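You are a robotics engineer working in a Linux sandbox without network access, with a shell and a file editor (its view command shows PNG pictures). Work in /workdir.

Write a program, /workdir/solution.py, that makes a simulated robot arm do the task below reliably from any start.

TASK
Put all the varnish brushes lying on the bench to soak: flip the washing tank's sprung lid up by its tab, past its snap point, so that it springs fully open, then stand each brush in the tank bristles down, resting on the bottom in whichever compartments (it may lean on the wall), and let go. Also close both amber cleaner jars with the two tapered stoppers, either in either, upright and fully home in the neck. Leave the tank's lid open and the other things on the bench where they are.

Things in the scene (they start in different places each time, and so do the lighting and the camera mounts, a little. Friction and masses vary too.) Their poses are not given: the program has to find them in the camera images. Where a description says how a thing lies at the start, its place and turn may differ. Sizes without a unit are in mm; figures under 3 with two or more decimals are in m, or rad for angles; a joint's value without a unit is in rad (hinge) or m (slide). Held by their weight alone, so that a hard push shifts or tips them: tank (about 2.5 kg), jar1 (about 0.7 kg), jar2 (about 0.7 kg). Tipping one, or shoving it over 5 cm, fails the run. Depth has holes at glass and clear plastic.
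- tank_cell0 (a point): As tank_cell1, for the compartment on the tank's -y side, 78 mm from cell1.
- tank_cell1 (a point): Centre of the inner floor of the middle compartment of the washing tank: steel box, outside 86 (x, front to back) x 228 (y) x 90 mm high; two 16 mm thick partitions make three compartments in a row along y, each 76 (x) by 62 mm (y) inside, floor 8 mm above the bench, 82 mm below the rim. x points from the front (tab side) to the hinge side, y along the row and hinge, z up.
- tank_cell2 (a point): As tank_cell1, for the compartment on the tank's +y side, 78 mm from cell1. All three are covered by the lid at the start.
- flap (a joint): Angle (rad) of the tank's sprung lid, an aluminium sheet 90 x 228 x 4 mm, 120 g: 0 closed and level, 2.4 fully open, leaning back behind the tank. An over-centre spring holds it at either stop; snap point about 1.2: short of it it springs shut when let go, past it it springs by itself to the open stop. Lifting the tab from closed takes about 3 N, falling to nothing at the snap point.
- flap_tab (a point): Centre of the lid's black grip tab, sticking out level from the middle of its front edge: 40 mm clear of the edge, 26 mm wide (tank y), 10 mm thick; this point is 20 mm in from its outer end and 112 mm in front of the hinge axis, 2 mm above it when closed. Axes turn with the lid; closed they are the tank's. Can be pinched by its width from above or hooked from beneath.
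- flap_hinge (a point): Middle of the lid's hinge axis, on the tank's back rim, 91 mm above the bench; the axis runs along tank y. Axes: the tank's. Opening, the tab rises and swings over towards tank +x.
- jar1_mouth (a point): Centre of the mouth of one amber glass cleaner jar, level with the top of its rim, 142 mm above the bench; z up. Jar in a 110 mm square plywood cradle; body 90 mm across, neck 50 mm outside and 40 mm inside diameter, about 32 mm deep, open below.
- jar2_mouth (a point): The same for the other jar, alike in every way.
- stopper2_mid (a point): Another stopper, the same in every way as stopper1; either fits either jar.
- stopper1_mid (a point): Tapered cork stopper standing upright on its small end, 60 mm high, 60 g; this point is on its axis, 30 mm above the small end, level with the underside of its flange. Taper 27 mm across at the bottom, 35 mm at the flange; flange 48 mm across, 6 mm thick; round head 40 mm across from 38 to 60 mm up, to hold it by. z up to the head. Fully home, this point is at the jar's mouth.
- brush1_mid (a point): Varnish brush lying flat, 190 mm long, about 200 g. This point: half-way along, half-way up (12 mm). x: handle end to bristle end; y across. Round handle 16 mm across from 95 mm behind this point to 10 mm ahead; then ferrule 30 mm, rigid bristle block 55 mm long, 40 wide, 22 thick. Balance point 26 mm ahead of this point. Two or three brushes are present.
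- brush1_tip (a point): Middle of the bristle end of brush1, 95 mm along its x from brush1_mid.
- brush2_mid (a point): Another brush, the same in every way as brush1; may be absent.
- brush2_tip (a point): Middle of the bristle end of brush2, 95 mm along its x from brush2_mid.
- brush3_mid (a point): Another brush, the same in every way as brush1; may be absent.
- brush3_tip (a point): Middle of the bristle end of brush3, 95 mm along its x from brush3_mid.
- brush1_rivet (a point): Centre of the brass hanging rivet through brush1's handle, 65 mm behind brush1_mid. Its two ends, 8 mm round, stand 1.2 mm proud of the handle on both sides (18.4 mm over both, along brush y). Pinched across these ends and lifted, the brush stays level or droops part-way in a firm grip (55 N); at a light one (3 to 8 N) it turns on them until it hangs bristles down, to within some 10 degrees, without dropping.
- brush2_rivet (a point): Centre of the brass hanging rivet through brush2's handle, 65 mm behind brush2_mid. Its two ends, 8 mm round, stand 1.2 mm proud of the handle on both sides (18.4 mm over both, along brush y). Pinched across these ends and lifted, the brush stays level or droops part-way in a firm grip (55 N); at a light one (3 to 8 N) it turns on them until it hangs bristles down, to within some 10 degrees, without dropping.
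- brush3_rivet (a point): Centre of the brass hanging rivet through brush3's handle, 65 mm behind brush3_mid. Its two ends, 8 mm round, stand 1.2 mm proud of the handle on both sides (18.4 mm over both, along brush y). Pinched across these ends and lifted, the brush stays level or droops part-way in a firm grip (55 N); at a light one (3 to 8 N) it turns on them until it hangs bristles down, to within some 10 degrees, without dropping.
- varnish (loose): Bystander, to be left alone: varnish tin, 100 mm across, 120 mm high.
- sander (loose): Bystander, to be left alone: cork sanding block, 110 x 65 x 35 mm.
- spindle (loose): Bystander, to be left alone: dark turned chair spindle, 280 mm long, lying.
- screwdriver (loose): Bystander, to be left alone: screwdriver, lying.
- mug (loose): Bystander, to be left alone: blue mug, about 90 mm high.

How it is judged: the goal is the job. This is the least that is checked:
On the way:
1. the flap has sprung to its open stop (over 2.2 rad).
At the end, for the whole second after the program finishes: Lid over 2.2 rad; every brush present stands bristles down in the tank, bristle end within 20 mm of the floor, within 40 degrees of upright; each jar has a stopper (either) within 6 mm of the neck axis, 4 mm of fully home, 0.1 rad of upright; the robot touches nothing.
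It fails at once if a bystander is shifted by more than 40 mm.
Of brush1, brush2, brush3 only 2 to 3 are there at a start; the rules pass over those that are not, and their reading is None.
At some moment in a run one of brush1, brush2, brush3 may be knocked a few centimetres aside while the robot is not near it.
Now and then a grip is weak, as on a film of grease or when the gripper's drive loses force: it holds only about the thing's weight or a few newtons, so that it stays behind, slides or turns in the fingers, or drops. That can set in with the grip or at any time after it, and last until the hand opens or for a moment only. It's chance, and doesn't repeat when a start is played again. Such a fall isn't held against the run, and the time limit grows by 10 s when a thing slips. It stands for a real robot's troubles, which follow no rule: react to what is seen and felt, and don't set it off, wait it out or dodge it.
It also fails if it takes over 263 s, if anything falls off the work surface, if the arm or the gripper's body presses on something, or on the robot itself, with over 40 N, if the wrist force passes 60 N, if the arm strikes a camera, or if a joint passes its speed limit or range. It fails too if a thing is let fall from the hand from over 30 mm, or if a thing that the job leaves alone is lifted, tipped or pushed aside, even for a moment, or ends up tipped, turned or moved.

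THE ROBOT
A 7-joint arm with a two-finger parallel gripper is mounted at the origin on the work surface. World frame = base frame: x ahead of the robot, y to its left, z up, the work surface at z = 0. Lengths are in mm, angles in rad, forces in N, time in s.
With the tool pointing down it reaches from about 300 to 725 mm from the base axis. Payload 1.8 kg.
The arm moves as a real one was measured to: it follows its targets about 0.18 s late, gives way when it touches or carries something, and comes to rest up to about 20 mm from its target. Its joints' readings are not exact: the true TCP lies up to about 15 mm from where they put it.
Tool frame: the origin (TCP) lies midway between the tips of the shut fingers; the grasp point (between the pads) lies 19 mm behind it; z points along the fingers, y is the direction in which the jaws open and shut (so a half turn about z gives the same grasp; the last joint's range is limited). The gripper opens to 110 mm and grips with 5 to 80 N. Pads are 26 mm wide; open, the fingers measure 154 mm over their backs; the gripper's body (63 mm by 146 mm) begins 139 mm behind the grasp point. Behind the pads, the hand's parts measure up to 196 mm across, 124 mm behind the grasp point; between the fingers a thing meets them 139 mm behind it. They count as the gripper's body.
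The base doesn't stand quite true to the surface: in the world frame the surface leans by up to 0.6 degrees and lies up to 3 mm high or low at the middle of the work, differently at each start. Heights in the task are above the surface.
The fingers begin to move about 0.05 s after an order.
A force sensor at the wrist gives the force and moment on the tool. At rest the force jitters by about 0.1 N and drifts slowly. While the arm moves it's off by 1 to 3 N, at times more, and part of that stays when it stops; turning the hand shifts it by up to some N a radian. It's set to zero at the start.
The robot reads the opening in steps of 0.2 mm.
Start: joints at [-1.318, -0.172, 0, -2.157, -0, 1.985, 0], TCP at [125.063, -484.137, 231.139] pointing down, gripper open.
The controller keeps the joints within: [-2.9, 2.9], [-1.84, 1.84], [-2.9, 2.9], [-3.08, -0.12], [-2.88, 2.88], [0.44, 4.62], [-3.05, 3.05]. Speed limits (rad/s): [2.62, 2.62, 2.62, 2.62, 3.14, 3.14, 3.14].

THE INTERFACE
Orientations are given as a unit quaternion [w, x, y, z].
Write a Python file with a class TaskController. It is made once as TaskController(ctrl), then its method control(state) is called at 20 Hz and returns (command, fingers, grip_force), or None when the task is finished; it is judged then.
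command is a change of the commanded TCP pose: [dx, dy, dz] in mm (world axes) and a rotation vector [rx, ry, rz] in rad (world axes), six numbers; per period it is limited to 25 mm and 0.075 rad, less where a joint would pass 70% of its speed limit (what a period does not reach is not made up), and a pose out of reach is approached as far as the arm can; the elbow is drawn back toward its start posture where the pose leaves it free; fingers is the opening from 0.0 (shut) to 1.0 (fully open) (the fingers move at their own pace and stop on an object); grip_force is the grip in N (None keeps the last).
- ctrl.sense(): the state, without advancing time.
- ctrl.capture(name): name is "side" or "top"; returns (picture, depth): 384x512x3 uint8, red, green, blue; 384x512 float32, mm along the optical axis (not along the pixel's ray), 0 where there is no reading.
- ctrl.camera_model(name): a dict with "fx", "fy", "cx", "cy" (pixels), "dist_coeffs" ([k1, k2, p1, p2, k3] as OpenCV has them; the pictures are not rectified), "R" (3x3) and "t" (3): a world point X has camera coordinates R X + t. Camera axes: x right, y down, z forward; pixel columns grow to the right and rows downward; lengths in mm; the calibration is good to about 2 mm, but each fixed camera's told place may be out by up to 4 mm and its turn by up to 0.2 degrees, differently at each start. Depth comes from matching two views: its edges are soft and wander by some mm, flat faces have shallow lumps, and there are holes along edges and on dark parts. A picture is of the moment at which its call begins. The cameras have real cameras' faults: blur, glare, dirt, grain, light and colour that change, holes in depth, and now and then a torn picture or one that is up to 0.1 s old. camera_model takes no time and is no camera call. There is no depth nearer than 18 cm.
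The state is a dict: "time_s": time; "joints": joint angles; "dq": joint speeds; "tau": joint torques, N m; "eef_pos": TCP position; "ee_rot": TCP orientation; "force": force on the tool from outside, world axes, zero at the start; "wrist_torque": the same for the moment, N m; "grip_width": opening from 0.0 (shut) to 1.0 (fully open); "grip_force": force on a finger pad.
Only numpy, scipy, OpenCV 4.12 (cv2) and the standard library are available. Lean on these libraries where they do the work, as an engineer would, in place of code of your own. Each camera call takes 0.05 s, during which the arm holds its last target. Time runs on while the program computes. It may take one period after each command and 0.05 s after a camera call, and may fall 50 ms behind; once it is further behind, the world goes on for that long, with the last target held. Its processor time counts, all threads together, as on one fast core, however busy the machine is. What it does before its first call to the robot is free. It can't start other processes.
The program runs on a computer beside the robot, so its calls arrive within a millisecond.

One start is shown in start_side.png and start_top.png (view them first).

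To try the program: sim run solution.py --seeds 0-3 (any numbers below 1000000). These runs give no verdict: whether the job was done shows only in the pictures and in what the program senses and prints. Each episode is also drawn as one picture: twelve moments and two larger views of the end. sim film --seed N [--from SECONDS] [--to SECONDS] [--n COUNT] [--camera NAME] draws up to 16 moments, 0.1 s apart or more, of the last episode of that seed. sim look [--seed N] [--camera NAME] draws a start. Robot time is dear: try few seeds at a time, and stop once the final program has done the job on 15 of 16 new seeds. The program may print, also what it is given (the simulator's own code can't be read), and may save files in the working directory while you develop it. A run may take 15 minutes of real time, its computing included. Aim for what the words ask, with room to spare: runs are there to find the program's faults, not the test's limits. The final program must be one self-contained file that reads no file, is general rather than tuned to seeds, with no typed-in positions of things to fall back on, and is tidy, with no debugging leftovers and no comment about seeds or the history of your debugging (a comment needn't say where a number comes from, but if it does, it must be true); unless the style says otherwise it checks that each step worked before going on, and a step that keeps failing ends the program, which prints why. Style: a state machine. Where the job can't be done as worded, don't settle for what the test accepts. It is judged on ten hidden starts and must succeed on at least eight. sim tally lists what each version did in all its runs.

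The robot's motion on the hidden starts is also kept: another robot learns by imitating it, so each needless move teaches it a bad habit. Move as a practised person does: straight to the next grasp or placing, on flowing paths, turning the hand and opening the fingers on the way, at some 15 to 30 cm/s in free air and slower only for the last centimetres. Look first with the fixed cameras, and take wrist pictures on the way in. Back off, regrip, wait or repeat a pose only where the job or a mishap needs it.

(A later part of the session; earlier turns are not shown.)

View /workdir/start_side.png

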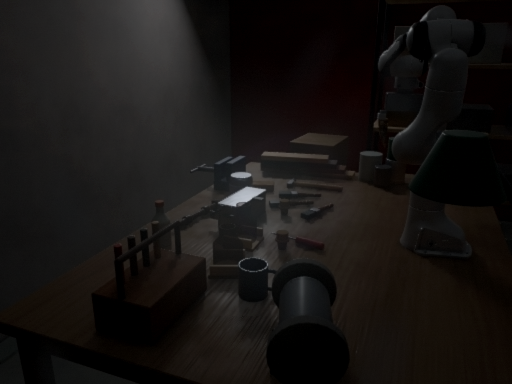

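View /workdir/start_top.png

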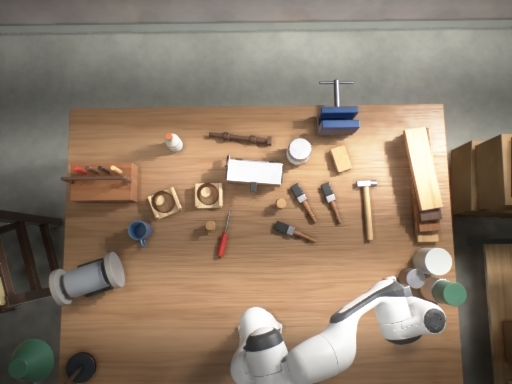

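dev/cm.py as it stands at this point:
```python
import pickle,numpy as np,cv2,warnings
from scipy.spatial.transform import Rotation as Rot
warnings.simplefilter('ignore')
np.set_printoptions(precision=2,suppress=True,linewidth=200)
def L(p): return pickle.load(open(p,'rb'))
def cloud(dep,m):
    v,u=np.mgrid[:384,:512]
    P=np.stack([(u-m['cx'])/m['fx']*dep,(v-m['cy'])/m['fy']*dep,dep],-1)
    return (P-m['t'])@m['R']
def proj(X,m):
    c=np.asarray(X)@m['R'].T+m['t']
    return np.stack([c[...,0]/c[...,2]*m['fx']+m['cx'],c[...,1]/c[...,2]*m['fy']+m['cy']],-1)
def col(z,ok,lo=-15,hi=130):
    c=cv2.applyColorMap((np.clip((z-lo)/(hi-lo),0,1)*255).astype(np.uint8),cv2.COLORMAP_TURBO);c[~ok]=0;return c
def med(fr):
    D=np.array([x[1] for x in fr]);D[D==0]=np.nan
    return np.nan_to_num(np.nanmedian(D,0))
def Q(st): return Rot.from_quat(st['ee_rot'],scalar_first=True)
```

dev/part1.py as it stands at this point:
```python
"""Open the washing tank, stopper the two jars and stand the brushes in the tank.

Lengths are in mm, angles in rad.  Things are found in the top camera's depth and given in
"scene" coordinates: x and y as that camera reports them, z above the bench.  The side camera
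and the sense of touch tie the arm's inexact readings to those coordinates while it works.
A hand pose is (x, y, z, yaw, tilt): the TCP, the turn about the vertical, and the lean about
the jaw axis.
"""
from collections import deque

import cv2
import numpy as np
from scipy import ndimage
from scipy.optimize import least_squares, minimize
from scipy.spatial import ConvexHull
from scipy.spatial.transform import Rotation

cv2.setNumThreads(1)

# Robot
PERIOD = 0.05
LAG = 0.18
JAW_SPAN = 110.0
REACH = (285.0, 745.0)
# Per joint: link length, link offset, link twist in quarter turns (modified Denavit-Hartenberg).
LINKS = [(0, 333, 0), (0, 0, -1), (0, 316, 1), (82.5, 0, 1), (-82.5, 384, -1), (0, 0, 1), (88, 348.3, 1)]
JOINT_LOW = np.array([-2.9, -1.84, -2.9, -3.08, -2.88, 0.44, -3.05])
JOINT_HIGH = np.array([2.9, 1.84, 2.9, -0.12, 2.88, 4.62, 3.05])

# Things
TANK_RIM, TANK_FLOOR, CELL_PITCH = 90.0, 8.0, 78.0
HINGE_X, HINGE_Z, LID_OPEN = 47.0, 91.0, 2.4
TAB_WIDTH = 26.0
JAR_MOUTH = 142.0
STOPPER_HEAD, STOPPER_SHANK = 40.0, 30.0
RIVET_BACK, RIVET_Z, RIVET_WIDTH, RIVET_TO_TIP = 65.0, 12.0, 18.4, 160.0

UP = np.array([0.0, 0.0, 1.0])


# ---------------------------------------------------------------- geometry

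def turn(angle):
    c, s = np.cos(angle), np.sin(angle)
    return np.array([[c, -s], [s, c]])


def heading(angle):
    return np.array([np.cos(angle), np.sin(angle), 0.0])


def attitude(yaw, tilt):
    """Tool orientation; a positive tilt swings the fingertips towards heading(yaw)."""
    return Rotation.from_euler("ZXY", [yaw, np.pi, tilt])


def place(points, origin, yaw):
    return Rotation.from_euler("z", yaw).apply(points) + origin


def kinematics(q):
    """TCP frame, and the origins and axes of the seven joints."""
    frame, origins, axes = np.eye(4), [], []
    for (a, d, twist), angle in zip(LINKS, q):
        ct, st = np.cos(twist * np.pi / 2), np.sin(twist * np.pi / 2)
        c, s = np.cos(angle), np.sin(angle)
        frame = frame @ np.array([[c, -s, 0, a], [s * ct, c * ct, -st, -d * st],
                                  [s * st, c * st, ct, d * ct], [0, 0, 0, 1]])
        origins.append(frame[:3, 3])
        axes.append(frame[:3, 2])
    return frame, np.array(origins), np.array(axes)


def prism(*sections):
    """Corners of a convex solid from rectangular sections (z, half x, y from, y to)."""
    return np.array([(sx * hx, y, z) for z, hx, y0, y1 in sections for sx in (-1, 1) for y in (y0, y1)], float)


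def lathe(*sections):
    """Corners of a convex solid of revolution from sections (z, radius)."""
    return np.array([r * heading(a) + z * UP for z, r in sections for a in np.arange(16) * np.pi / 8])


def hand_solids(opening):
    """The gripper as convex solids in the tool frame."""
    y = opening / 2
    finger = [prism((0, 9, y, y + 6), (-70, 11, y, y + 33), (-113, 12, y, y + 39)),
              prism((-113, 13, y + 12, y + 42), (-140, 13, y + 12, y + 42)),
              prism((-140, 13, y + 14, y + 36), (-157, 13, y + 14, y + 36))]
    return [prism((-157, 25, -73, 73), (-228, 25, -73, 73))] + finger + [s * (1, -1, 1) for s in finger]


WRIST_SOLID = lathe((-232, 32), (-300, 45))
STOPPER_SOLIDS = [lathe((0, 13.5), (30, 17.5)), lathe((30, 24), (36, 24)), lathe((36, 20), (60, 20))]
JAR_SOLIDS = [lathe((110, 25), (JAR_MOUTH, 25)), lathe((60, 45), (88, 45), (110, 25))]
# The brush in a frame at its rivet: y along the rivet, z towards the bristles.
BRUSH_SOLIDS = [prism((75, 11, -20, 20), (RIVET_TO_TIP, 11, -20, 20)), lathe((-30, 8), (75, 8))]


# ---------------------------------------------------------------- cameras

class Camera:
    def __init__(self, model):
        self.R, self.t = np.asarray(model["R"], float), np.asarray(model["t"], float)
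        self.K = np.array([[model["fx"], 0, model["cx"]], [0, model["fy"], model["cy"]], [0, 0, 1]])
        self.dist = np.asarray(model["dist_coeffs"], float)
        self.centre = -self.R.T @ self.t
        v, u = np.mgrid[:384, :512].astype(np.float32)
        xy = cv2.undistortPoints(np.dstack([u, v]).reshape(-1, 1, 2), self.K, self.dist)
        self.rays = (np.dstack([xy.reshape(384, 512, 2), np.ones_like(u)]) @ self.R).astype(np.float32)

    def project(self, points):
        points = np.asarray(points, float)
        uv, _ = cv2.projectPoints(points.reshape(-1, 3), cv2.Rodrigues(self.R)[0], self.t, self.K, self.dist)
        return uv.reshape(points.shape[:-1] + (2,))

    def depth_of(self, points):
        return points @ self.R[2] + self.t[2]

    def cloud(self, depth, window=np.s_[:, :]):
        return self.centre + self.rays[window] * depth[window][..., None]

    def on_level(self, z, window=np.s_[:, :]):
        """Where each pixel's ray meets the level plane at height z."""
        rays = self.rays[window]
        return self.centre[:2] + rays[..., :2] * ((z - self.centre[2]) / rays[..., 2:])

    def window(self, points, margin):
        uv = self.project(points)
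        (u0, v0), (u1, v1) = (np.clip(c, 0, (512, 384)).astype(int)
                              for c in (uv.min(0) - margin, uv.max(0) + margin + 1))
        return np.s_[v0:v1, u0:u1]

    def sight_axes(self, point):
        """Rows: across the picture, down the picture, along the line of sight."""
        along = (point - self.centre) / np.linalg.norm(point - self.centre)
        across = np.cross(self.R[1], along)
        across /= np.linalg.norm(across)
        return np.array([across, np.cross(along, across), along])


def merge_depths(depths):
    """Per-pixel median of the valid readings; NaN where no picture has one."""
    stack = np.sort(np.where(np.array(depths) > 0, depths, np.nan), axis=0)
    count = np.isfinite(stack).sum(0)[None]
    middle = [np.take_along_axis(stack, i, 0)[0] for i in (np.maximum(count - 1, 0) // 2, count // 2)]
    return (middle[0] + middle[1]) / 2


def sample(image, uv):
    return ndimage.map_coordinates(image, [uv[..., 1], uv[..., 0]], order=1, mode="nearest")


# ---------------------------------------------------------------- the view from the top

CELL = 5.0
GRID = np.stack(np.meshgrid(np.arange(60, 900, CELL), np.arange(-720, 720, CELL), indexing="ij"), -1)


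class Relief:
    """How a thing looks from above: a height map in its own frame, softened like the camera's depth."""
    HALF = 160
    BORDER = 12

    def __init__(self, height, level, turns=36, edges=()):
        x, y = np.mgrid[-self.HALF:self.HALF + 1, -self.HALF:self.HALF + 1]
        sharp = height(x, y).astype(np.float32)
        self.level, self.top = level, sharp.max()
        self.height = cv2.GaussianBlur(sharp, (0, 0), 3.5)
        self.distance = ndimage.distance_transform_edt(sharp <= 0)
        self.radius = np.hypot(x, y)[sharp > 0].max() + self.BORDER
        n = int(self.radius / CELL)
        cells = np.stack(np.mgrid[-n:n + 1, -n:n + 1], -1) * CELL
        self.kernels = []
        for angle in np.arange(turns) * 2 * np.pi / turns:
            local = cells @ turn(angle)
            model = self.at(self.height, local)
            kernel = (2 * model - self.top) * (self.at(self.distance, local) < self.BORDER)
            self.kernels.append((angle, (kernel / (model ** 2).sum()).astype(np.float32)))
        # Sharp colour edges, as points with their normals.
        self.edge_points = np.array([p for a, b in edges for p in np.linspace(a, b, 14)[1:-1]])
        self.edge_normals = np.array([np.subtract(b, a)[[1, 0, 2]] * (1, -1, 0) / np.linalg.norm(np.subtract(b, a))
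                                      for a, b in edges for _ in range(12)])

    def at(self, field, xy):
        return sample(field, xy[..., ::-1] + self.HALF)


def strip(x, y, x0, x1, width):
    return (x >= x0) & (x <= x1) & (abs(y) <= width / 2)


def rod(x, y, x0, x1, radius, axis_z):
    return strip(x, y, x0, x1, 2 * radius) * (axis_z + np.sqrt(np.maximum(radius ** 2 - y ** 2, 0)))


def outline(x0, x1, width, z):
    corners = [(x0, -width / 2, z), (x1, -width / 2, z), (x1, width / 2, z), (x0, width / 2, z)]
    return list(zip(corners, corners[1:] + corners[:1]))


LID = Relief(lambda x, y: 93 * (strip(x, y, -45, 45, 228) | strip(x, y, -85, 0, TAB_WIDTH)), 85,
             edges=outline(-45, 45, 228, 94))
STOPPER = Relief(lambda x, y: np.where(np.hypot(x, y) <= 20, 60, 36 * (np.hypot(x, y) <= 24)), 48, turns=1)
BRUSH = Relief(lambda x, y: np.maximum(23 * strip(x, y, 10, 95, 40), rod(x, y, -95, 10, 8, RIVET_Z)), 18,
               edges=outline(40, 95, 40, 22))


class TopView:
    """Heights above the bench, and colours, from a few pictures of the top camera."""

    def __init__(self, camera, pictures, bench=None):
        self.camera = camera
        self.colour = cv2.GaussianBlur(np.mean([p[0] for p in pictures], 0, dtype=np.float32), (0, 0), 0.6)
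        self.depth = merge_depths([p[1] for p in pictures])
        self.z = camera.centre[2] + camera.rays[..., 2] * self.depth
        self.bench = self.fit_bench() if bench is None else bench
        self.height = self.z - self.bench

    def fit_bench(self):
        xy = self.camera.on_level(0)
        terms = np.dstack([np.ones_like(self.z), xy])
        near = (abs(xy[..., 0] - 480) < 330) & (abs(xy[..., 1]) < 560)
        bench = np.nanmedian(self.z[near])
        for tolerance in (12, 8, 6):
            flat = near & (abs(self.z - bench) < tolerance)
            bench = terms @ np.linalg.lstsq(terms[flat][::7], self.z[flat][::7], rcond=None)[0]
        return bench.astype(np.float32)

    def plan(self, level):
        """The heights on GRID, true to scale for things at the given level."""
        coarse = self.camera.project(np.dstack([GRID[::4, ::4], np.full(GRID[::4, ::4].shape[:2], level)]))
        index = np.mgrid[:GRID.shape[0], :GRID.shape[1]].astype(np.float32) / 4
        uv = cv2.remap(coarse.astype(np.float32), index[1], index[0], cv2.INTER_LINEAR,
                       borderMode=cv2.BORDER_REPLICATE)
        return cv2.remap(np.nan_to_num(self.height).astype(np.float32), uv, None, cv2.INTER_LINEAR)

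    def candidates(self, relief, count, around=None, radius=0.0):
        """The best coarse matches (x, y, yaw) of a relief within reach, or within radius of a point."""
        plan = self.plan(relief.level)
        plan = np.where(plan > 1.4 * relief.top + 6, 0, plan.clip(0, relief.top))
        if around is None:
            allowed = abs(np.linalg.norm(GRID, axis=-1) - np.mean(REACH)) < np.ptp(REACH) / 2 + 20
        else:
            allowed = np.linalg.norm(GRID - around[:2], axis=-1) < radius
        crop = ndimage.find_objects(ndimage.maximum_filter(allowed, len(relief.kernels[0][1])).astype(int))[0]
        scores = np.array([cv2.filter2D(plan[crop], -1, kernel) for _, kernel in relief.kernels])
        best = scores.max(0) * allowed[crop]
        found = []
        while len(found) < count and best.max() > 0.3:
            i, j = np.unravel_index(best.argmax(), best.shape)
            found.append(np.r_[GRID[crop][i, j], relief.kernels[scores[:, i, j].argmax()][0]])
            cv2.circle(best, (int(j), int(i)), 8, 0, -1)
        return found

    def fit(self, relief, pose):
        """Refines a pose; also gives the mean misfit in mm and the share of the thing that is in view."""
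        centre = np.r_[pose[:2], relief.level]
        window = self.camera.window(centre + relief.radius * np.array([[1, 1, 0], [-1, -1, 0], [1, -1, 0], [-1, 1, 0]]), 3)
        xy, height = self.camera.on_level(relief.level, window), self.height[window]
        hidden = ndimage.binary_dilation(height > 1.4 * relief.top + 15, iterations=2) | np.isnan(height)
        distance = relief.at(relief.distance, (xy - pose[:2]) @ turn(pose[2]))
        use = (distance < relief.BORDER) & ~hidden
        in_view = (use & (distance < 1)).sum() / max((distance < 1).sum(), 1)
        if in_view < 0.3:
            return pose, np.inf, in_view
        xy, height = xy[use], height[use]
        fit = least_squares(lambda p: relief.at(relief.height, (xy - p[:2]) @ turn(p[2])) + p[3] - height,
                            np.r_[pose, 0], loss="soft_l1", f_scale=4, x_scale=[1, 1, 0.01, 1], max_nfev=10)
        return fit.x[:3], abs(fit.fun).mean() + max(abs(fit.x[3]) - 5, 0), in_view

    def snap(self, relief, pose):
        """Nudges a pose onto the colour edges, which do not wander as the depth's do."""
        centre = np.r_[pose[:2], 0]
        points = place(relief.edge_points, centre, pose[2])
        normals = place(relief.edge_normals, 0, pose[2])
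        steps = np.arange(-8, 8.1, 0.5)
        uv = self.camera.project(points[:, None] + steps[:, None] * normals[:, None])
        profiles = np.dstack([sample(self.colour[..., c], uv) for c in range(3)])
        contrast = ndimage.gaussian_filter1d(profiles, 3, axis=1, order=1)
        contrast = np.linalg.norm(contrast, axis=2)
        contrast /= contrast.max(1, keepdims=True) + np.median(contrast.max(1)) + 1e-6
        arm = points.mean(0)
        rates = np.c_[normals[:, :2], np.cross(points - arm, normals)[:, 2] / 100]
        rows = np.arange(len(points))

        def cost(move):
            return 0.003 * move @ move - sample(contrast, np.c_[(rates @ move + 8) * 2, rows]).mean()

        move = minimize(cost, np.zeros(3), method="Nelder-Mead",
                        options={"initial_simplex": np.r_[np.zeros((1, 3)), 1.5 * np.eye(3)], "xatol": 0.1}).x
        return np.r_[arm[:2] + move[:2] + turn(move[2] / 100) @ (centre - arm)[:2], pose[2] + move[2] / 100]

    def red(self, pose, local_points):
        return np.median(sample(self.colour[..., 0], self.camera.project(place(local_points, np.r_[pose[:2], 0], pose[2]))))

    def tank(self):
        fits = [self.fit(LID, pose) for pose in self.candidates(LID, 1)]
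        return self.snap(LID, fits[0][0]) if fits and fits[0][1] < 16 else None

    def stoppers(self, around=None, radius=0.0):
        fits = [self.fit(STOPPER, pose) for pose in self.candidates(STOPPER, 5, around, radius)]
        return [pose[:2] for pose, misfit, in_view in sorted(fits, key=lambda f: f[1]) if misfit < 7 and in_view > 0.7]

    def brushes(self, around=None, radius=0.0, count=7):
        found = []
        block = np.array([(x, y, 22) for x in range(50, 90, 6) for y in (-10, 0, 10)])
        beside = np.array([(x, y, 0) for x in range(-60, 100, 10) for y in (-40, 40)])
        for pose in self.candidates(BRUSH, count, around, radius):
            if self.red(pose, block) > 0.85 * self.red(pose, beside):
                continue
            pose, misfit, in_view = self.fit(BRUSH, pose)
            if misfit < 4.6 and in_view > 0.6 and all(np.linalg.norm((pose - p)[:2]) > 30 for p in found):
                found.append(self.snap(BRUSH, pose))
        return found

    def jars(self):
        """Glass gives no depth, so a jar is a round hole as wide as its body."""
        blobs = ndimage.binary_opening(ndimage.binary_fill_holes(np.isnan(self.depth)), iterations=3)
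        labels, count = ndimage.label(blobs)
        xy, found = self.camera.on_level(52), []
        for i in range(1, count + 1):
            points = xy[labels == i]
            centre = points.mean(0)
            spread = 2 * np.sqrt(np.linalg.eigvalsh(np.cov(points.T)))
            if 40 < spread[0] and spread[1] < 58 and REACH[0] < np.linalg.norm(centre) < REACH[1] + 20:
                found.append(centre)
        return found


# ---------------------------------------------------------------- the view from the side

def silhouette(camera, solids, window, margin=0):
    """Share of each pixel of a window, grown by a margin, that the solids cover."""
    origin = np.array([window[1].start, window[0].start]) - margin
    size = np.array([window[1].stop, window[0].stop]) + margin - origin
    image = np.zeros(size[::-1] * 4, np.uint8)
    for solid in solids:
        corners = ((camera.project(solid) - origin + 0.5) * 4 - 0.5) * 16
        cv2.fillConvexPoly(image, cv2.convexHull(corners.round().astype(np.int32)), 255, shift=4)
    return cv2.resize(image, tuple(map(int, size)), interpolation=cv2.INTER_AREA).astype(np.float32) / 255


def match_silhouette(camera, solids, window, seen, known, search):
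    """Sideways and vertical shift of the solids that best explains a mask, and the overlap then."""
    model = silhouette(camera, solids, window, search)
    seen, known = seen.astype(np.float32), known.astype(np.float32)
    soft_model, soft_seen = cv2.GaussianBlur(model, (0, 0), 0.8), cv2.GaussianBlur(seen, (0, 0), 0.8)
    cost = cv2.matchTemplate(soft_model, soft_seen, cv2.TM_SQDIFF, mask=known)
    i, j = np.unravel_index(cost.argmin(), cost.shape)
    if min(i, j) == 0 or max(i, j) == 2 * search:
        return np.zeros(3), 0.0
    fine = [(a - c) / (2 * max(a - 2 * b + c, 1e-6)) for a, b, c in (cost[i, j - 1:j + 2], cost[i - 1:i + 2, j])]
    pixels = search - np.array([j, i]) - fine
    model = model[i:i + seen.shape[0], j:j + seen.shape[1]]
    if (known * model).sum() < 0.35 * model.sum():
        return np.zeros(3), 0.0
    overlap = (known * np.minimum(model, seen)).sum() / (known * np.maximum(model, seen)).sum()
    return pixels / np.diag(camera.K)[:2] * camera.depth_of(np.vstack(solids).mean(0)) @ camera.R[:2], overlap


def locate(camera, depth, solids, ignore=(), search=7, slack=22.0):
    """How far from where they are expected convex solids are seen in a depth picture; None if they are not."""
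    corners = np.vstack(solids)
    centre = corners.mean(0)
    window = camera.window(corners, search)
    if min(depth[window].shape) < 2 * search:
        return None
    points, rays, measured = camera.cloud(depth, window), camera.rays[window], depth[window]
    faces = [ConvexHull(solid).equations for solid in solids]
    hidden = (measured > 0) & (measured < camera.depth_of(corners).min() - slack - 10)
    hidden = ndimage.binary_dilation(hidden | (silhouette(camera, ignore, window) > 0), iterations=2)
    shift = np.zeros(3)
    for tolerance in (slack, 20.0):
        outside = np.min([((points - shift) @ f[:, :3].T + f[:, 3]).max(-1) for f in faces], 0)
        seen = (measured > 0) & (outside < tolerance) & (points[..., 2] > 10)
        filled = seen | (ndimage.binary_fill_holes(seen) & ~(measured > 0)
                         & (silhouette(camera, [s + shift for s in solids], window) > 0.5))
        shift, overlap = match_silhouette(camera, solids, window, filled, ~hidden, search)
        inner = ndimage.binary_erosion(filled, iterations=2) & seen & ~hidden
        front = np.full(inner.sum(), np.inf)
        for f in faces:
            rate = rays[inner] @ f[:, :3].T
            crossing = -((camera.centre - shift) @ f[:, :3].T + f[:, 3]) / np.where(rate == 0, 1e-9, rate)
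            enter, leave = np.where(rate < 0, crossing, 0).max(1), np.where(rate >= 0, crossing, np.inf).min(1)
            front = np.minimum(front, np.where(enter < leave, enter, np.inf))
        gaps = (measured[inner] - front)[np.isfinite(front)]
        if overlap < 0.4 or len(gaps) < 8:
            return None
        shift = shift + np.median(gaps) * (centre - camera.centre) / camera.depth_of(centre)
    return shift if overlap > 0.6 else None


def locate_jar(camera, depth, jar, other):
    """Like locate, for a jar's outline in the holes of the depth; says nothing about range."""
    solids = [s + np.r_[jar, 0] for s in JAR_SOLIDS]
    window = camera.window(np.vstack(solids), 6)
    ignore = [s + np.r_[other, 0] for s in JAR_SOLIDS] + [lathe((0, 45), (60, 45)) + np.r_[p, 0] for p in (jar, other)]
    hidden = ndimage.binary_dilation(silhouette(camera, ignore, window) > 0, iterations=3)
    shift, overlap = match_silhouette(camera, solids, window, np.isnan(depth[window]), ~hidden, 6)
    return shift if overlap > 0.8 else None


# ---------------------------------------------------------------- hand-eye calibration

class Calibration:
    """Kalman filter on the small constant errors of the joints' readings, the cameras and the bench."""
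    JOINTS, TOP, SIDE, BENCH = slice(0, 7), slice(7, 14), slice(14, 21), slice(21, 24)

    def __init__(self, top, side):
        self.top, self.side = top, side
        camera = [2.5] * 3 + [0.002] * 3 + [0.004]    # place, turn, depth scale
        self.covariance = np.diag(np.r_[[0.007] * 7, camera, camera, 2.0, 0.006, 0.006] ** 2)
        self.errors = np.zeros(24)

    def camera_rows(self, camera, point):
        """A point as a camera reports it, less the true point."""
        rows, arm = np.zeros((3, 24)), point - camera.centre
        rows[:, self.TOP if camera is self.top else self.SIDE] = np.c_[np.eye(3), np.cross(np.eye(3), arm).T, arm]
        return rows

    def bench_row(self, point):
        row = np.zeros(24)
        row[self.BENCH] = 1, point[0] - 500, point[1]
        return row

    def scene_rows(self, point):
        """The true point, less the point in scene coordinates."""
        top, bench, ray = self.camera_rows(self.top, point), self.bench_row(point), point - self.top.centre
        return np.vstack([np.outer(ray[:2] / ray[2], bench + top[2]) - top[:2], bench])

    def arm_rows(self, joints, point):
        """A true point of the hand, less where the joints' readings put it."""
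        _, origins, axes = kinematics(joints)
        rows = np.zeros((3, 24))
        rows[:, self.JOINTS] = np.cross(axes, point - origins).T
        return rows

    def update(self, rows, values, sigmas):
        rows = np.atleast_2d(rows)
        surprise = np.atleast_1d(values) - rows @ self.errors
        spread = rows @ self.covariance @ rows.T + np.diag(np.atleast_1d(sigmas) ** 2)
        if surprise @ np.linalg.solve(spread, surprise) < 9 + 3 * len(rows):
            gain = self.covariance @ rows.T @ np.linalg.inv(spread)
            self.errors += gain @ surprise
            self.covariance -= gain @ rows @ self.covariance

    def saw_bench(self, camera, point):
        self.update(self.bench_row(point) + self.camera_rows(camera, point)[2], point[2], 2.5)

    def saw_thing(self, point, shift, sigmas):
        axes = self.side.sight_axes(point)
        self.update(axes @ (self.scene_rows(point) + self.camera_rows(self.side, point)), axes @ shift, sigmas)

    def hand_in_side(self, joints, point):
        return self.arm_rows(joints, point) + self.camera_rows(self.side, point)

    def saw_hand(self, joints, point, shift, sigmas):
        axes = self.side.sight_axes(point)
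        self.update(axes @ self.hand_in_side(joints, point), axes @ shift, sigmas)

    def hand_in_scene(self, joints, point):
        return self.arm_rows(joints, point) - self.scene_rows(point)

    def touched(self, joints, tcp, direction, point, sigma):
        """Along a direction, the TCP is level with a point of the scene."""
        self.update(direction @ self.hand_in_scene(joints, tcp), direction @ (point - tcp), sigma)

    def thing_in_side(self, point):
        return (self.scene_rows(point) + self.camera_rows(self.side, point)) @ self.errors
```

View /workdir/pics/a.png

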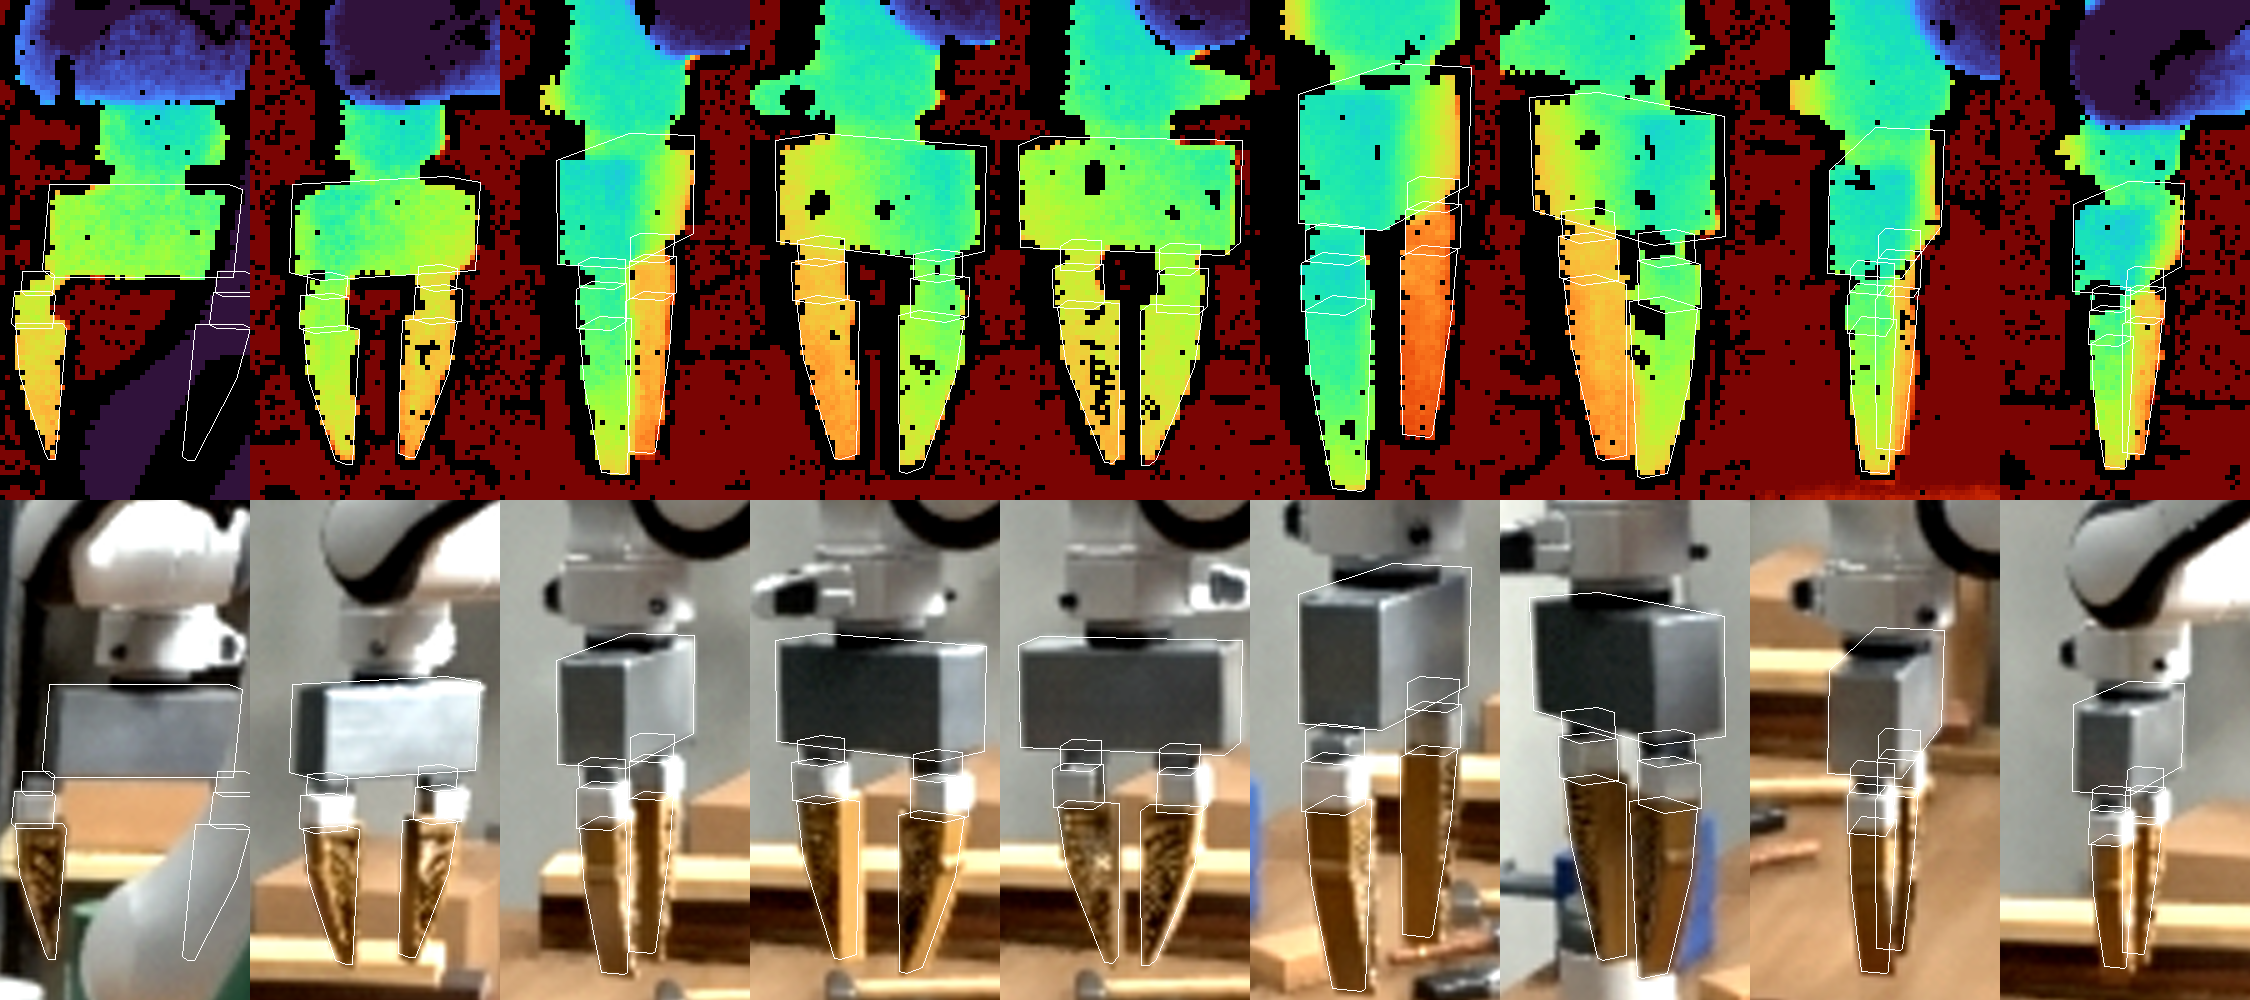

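```bash
cd /workdir; cat > dev/v8.py <<'E'
from cm import *
import time,glob,cProfile,pstats
import part1 as S
rows=[];r1=[]
for f in sorted(glob.glob('data/p*.pkl')):
    d=L(f);top=S.Camera(d['top_m']);side=S.Camera(d['side_m'])
    v=S.TopView(top,d['top'][:4]);st=v.stoppers();ja=v.jars()
    dep=S.merge_depths([x[1] for x in d['side'][:3]])
    im=np.mean([x[0] for x in d['side']],0);im=(255*(im/np.percentile(im[180:260,200:330],97)).clip(0,1)).astype(np.uint8)[...,::-1]
    for s in st:
        sol=[x+np.r_[s,0] for x in S.STOPPER_SOLIDS]
        r=S.locate(side,dep,sol,[x+np.r_[j,0] for x in S.JAR_SOLIDS+[S.lathe((0,45),(60,45))] for j in ja])
        if r is None: continue
        u,w=side.project(np.r_[s,30]).astype(int);d0=side.depth_of(np.r_[s,30])
        a=cv2.resize(col(np.nan_to_num(dep),dep>0,d0-60,d0+160),None,fx=7,fy=7,interpolation=0);b=cv2.resize(im,None,fx=7,fy=7,interpolation=2)
        for x in sol:
            for y in (a,b):cv2.polylines(y,[cv2.convexHull(((side.project(x+r)+.5)*7-.5).round().astype(np.int32))],True,(255,255,255) if y is a else (0,255,0))
        r1.append(np.vstack([y[(w-16)*7:(w+16)*7,(u-15)*7:(u+15)*7] for y in (a,b)]))
cv2.imwrite('pics/a.png',np.vstack([np.hstack(r1[:9]),np.hstack(r1[9:18])]))
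pr=cProfile.Profile();pr.enable()
v=S.TopView(top,d['top'][:4]);v.tank();v.stoppers();v.brushes();v.jars()
pr.disable();pstats.Stats(pr).sort_stats('cumtime').print_stats(14)
e=L('data/e001.pkl');side=S.Camera(e['side_m']);s=L('data/s001_3.pkl');st=s['st'];p=st['eef_pos'];R=Q(st)
sol=[R.apply(x)+p for x in S.hand_solids(st['grip_width']*110)]
pr=cProfile.Profile();pr.enable()
for i in range(10):S.locate(side,s['side'][0][1],sol,[R.apply(S.WRIST_SOLID)+p])
pr.disable();pstats.Stats(pr).sort_stats('tottime').print_stats(8)
E
python3 dev/v8.py | cut -c1-150 | grep -v '^$'; env | grep -i thread
```

View /workdir/pics/a.png

```text
         60965 function calls (60895 primitive calls) in 1.475 seconds
   Ordered by: cumulative time
   List reduced from 393 to 14 due to restriction <14>
   ncalls  tottime  percall  cumtime  percall filename:lineno(function)
        3    0.002    0.001    1.280    0.427 /workdir/dev/part1.py:238(candidates)
       73    1.256    0.017    1.256    0.017 {filter2D}
        1    0.000    0.000    0.702    0.702 /workdir/dev/part1.py:297(tank)
        1    0.000    0.000    0.648    0.648 /workdir/dev/part1.py:305(brushes)
        9    0.001    0.000    0.101    0.011 /workdir/dev/part1.py:256(fit)
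        1    0.000    0.000    0.068    0.068 /workdir/dev/part1.py:301(stoppers)
        1    0.001    0.001    0.040    0.040 /workdir/dev/part1.py:212(__init__)
         11931 function calls in 0.412 seconds
   Ordered by: internal time
   List reduced from 113 to 8 due to restriction <8>
   ncalls  tottime  percall  cumtime  percall filename:lineno(function)
       20    0.136    0.007    0.136    0.007 {matchTemplate}
       10    0.081    0.008    0.412    0.041 /workdir/dev/part1.py:362(locate)
      900    0.072    0.000    0.072    0.000 {method 'reduce' of 'numpy.ufunc' objects}
      300    0.053    0.000    0.053    0.000 {projectPoints}
      300    0.023    0.000    0.023    0.000 {Rodrigues}
       50    0.007    0.000    0.090    0.002 /workdir/dev/part1.py:333(silhouette)
       20    0.003    0.000    0.187    0.009 /workdir/dev/part1.py:344(match_silhouette)
       50    0.003    0.000    0.003    0.000 {built-in method scipy.ndimage._nd_image.binary_erosion}
```

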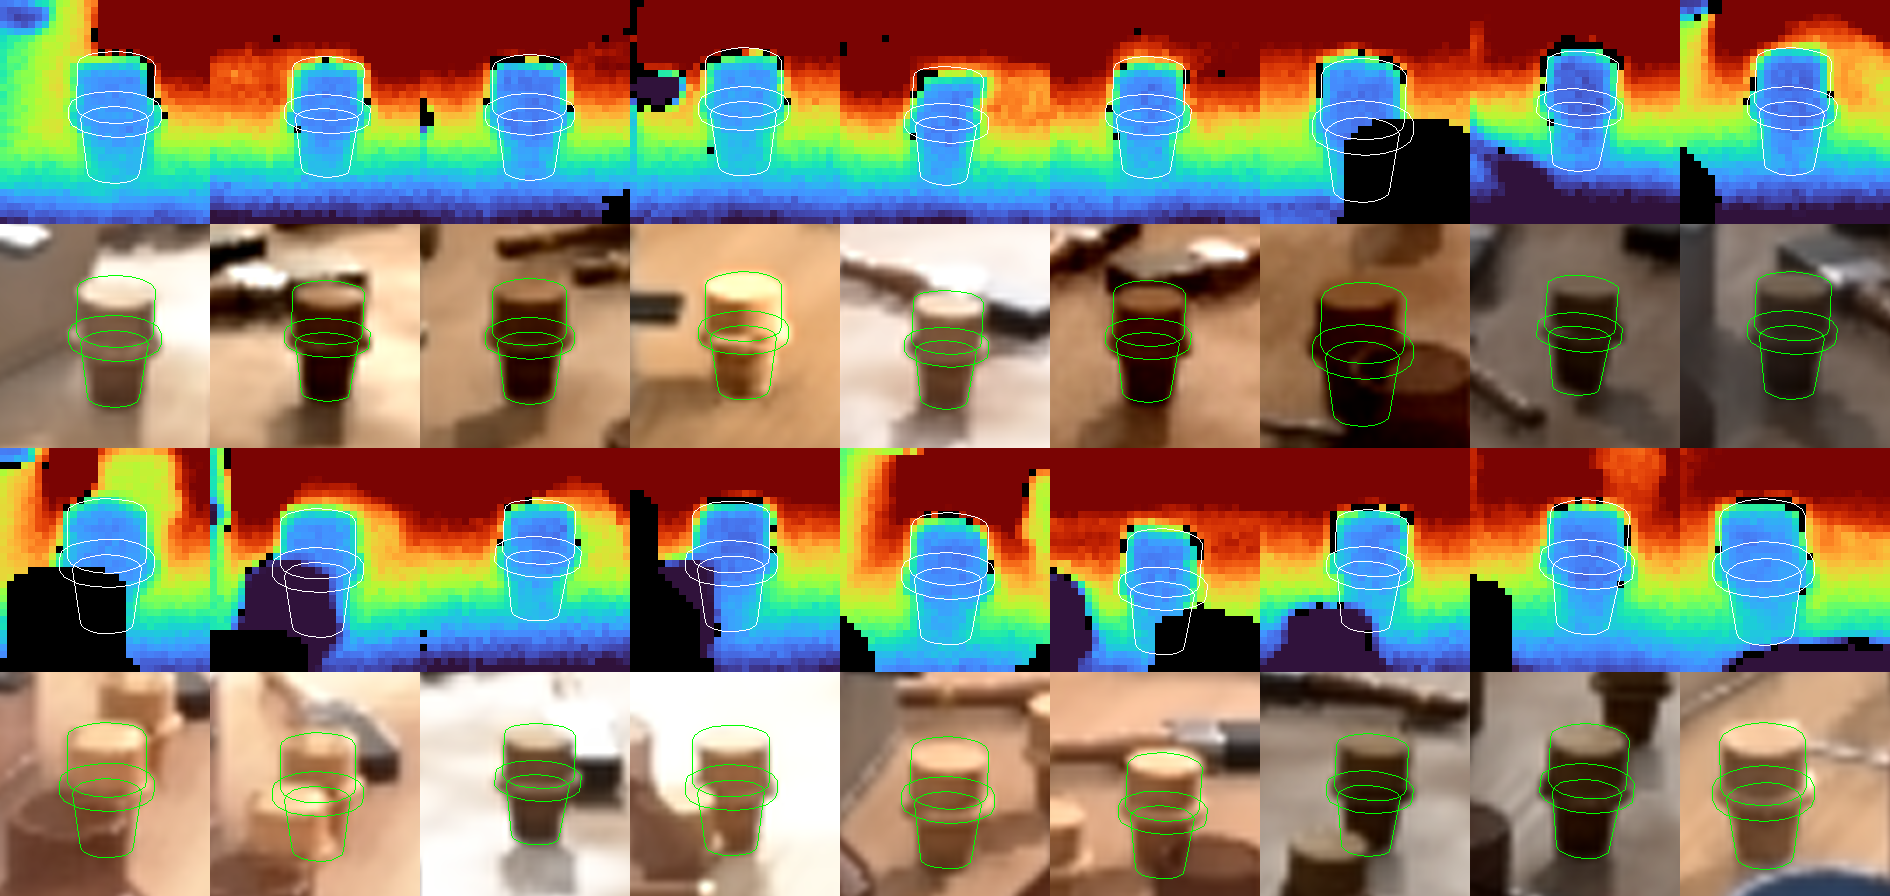

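```bash
cd /workdir; python3 - <<'E'
s=open('dev/part1.py').read()
s=s.replace("from scipy.spatial import ConvexHull","from scipy.signal import fftconvolve\nfrom scipy.spatial import ConvexHull")
s=s.replace("""        self.kernels = []
        for angle in np.arange(turns) * 2 * np.pi / turns:
""","""        self.angles, kernels = np.arange(turns) * 2 * np.pi / turns, []
        for angle in self.angles:
""")
s=s.replace("""            self.kernels.append((angle, (kernel / (model ** 2).sum()).astype(np.float32)))
""","""            kernels.append(kernel[::-1, ::-1] / (model ** 2).sum())
        self.kernels = np.array(kernels, np.float32)
""")
s=s.replace("""len(relief.kernels[0][1])""","relief.kernels.shape[1]")
s=s.replace("""        scores = np.array([cv2.filter2D(plan[crop], -1, kernel) for _, kernel in relief.kernels])
""","""        half = relief.kernels.shape[1] // 2
        scores = fftconvolve(plan[crop][None], relief.kernels, axes=(1, 2))[:, half:-half, half:-half]
""")
s=s.replace("relief.kernels[scores[:, i, j].argmax()][0]","relief.angles[scores[:, i, j].argmax()]")
s=s.replace("""    cost = cv2.matchTemplate(soft_model, soft_seen, cv2.TM_SQDIFF, mask=known)
""","""    cost = (fftconvolve(soft_model ** 2, known[::-1, ::-1], "valid")
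            - 2 * fftconvolve(soft_model, (known * soft_seen)[::-1, ::-1], "valid"))
""")
s=s.replace("cv2.Rodrigues(self.R)[0], self.t","self.rvec, self.t").replace("        self.centre = -self.R.T @ self.t\n","        self.rvec, self.centre = cv2.Rodrigues(self.R)[0], -self.R.T @ self.t\n")
s=s.replace("""    for solid in solids:
        corners = ((camera.project(solid) - origin + 0.5) * 4 - 0.5) * 16
        cv2.fillConvexPoly(image, cv2.convexHull(corners.round().astype(np.int32)), 255, shift=4)
""","""    if len(solids):
        corners = (((camera.project(np.vstack(solids)) - origin + 0.5) * 4 - 0.5) * 16).round().astype(np.int32)
        for part in np.split(corners, np.cumsum([len(s) for s in solids])[:-1]):
            cv2.fillConvexPoly(image, cv2.convexHull(part), 255, shift=4)
""")
s=s.replace("faces = [ConvexHull(solid).equations for solid in solids]","faces = [np.unique(ConvexHull(solid).equations.round(6), axis=0) for solid in solids]")
s=s.replace("""        outside = np.min([((points - shift) @ f[:, :3].T + f[:, 3]).max(-1) for f in faces], 0)
""","""        moved = (points - shift).reshape(-1, 3).T
        outside = np.min([(f[:, :3] @ moved + f[:, 3:]).max(0) for f in faces], 0).reshape(measured.shape)
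""")
s=s.replace("""        for pose in self.candidates(BRUSH, count, around, radius):
            if self.red(pose, block) > 0.85 * self.red(pose, beside):
                continue
            pose, misfit, in_view = self.fit(BRUSH, pose)
            if misfit < 4.6 and in_view > 0.6 and all(np.linalg.norm((pose - p)[:2]) > 30 for p in found):
                found.append(self.snap(BRUSH, pose))
""","""        fits = [self.fit(BRUSH, pose) for pose in self.candidates(BRUSH, count, around, radius)
                if self.red(pose, block) < 0.85 * self.red(pose, beside)]
        for pose, misfit, in_view in sorted(fits, key=lambda f: f[1]):
            apart = all(np.linalg.norm(on_brush(pose, 52) - on_brush(p, 52)) > 36 for p in found)
            if misfit < 4.8 and in_view > 0.6 and apart:
                found.append(self.snap(BRUSH, pose))
""")
s=s.replace('''def kinematics(q):''','''def on_brush(pose, ahead):
    """The point of a lying brush's axis that far ahead of its middle."""
    return np.r_[pose[:2], RIVET_Z] + ahead * heading(pose[2])


def kinematics(q):''')
open('dev/part1.py','w').write(s)
E
python3 dev/v7.py | grep -v '^   '
cat > dev/v9.py <<'E'
from cm import *
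import glob
import part1 as S
r1=[]
for f in sorted(glob.glob('data/p*.pkl'))[:9]:
    d=L(f);top=S.Camera(d['top_m']);side=S.Camera(d['side_m'])
    v=S.TopView(top,d['top'][:4]);ja=v.jars();c=[]
    dep=S.merge_depths([x[1] for x in d['side'][:3]])
    for cam,n,dd,z in ((side,'side',dep,110),(top,'top',v.depth,60)):
      im=np.mean([x[0] for x in d[n]],0)
      for j in ja:
        u,w=cam.project(np.r_[j,z]).astype(int);sl=np.s_[w-18:w+18,u-18:u+18]
        b=cv2.resize((255*(im[sl]/np.percentile(im[sl],98)).clip(0,1)).astype(np.uint8)[...,::-1],None,fx=6,fy=6,interpolation=2)
        h=cv2.resize(np.isnan(dd[sl]).astype(np.uint8),None,fx=6,fy=6,interpolation=0)
        cv2.drawContours(b,cv2.findContours(h,cv2.RETR_LIST,1)[0],-1,(0,255,0));c.append(b)
    r1.append(np.vstack(c))
cv2.imwrite('pics/a.png',np.hstack(r1))
E
python3 dev/v9.py
```

View /workdir/pics/a.png

```text
data/p000.pkl 0.56 tank [639.42 103.73   6.04] [-1.46 -1.27  0.  ] 7.1 n 2 2 2
data/p001.pkl 0.37 tank [628.94 221.85   0.06] [-1.19 -0.2  -0.  ] 8.5 n 2 3 2
data/p002.pkl 0.25 tank [612.79 209.58   0.22] [-1.02 -0.92 -0.  ] 8.8 n 2 2 2
data/p003.pkl 0.35 tank [533.42  30.78   6.08] [-2.11 -0.1   0.  ] 7.5 n 2 2 2
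data/p004.pkl 0.45 tank [634.87 182.4    6.07] [-0.84 -0.79  0.  ] 7.3 n 2 3 2
data/p005.pkl 0.25 tank [622.35  25.67  -0.06] [-1.04 -0.97 -0.  ] 7.6 n 2 3 2
data/p006.pkl 0.26 tank [539.55 117.59   6.17] [-1.09 -0.92  0.  ] 7.7 n 2 3 2
data/p007.pkl 0.25 tank [651.08 120.29   0.14] [-1.31 -0.74  0.  ] 9.0 n 2 2 2
data/p008.pkl 0.25 tank [637.71 125.61  -0.09] [-1.34 -0.41 -0.  ] 7.8 n 2 2 2
data/p009.pkl 0.29 tank [672.66  90.71   0.14] [-0.18 -1.5   0.  ] 8.0 n 2 3 2
data/p010.pkl 0.25 tank [603.58  81.6    6.11] [-0.82  0.13  0.  ] 6.0 n 2 2 2
data/p011.pkl 0.26 tank [639.67  68.4    6.05] [-1.36  1.43  0.01] 7.8 n 2 3 2
[ 124.74 -482.89  230.11] [-8.62 -0.65 -7.47] [-8.63 -1.45 -6.85] [-7.69  0.17 -7.75] 0.012
[ 444.93 -293.87  197.66] [-5.21  3.06 -8.15] [-4.84  3.01 -6.48] [-5.33  2.77 -7.67] 0.012
[512.26  -0.14 198.22] [-1.02  3.4  -8.72] [ -1.16   2.7  -10.5 ] [-0.98  3.89 -7.75] 0.010
[451.59   3.1  196.32] [ 0.35  4.02 -7.43] [ 0.34  4.31 -7.1 ] [ 0.02  4.14 -6.88] 0.014
[451.51  -1.11 196.69] [-0.31  4.04 -6.8 ] [ 0.11  3.79 -7.29] [ 0.32  4.3  -6.52] 0.013
[446.91 281.03 215.77] [ 4.    3.59 -7.02] [ 3.84  3.12 -7.18] [ 3.66  2.95 -7.17] 0.016
[596.96 252.92 215.13] [ 2.14  6.33 -8.99] [ 2.1   6.5  -7.65] [ 1.9   6.97 -7.8 ] 0.013
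[328.67   3.22  56.7 ] [ 2.81  0.14 -6.86] [ 2.2   1.16 -8.38] [ 3.01  1.69 -6.47] 0.010
[ 549.21 -298.22  155.4 ] [ -4.73   0.62 -11.43] [ -4.86   1.91 -14.4 ] [ -4.21   1.08 -12.92] 0.010
```

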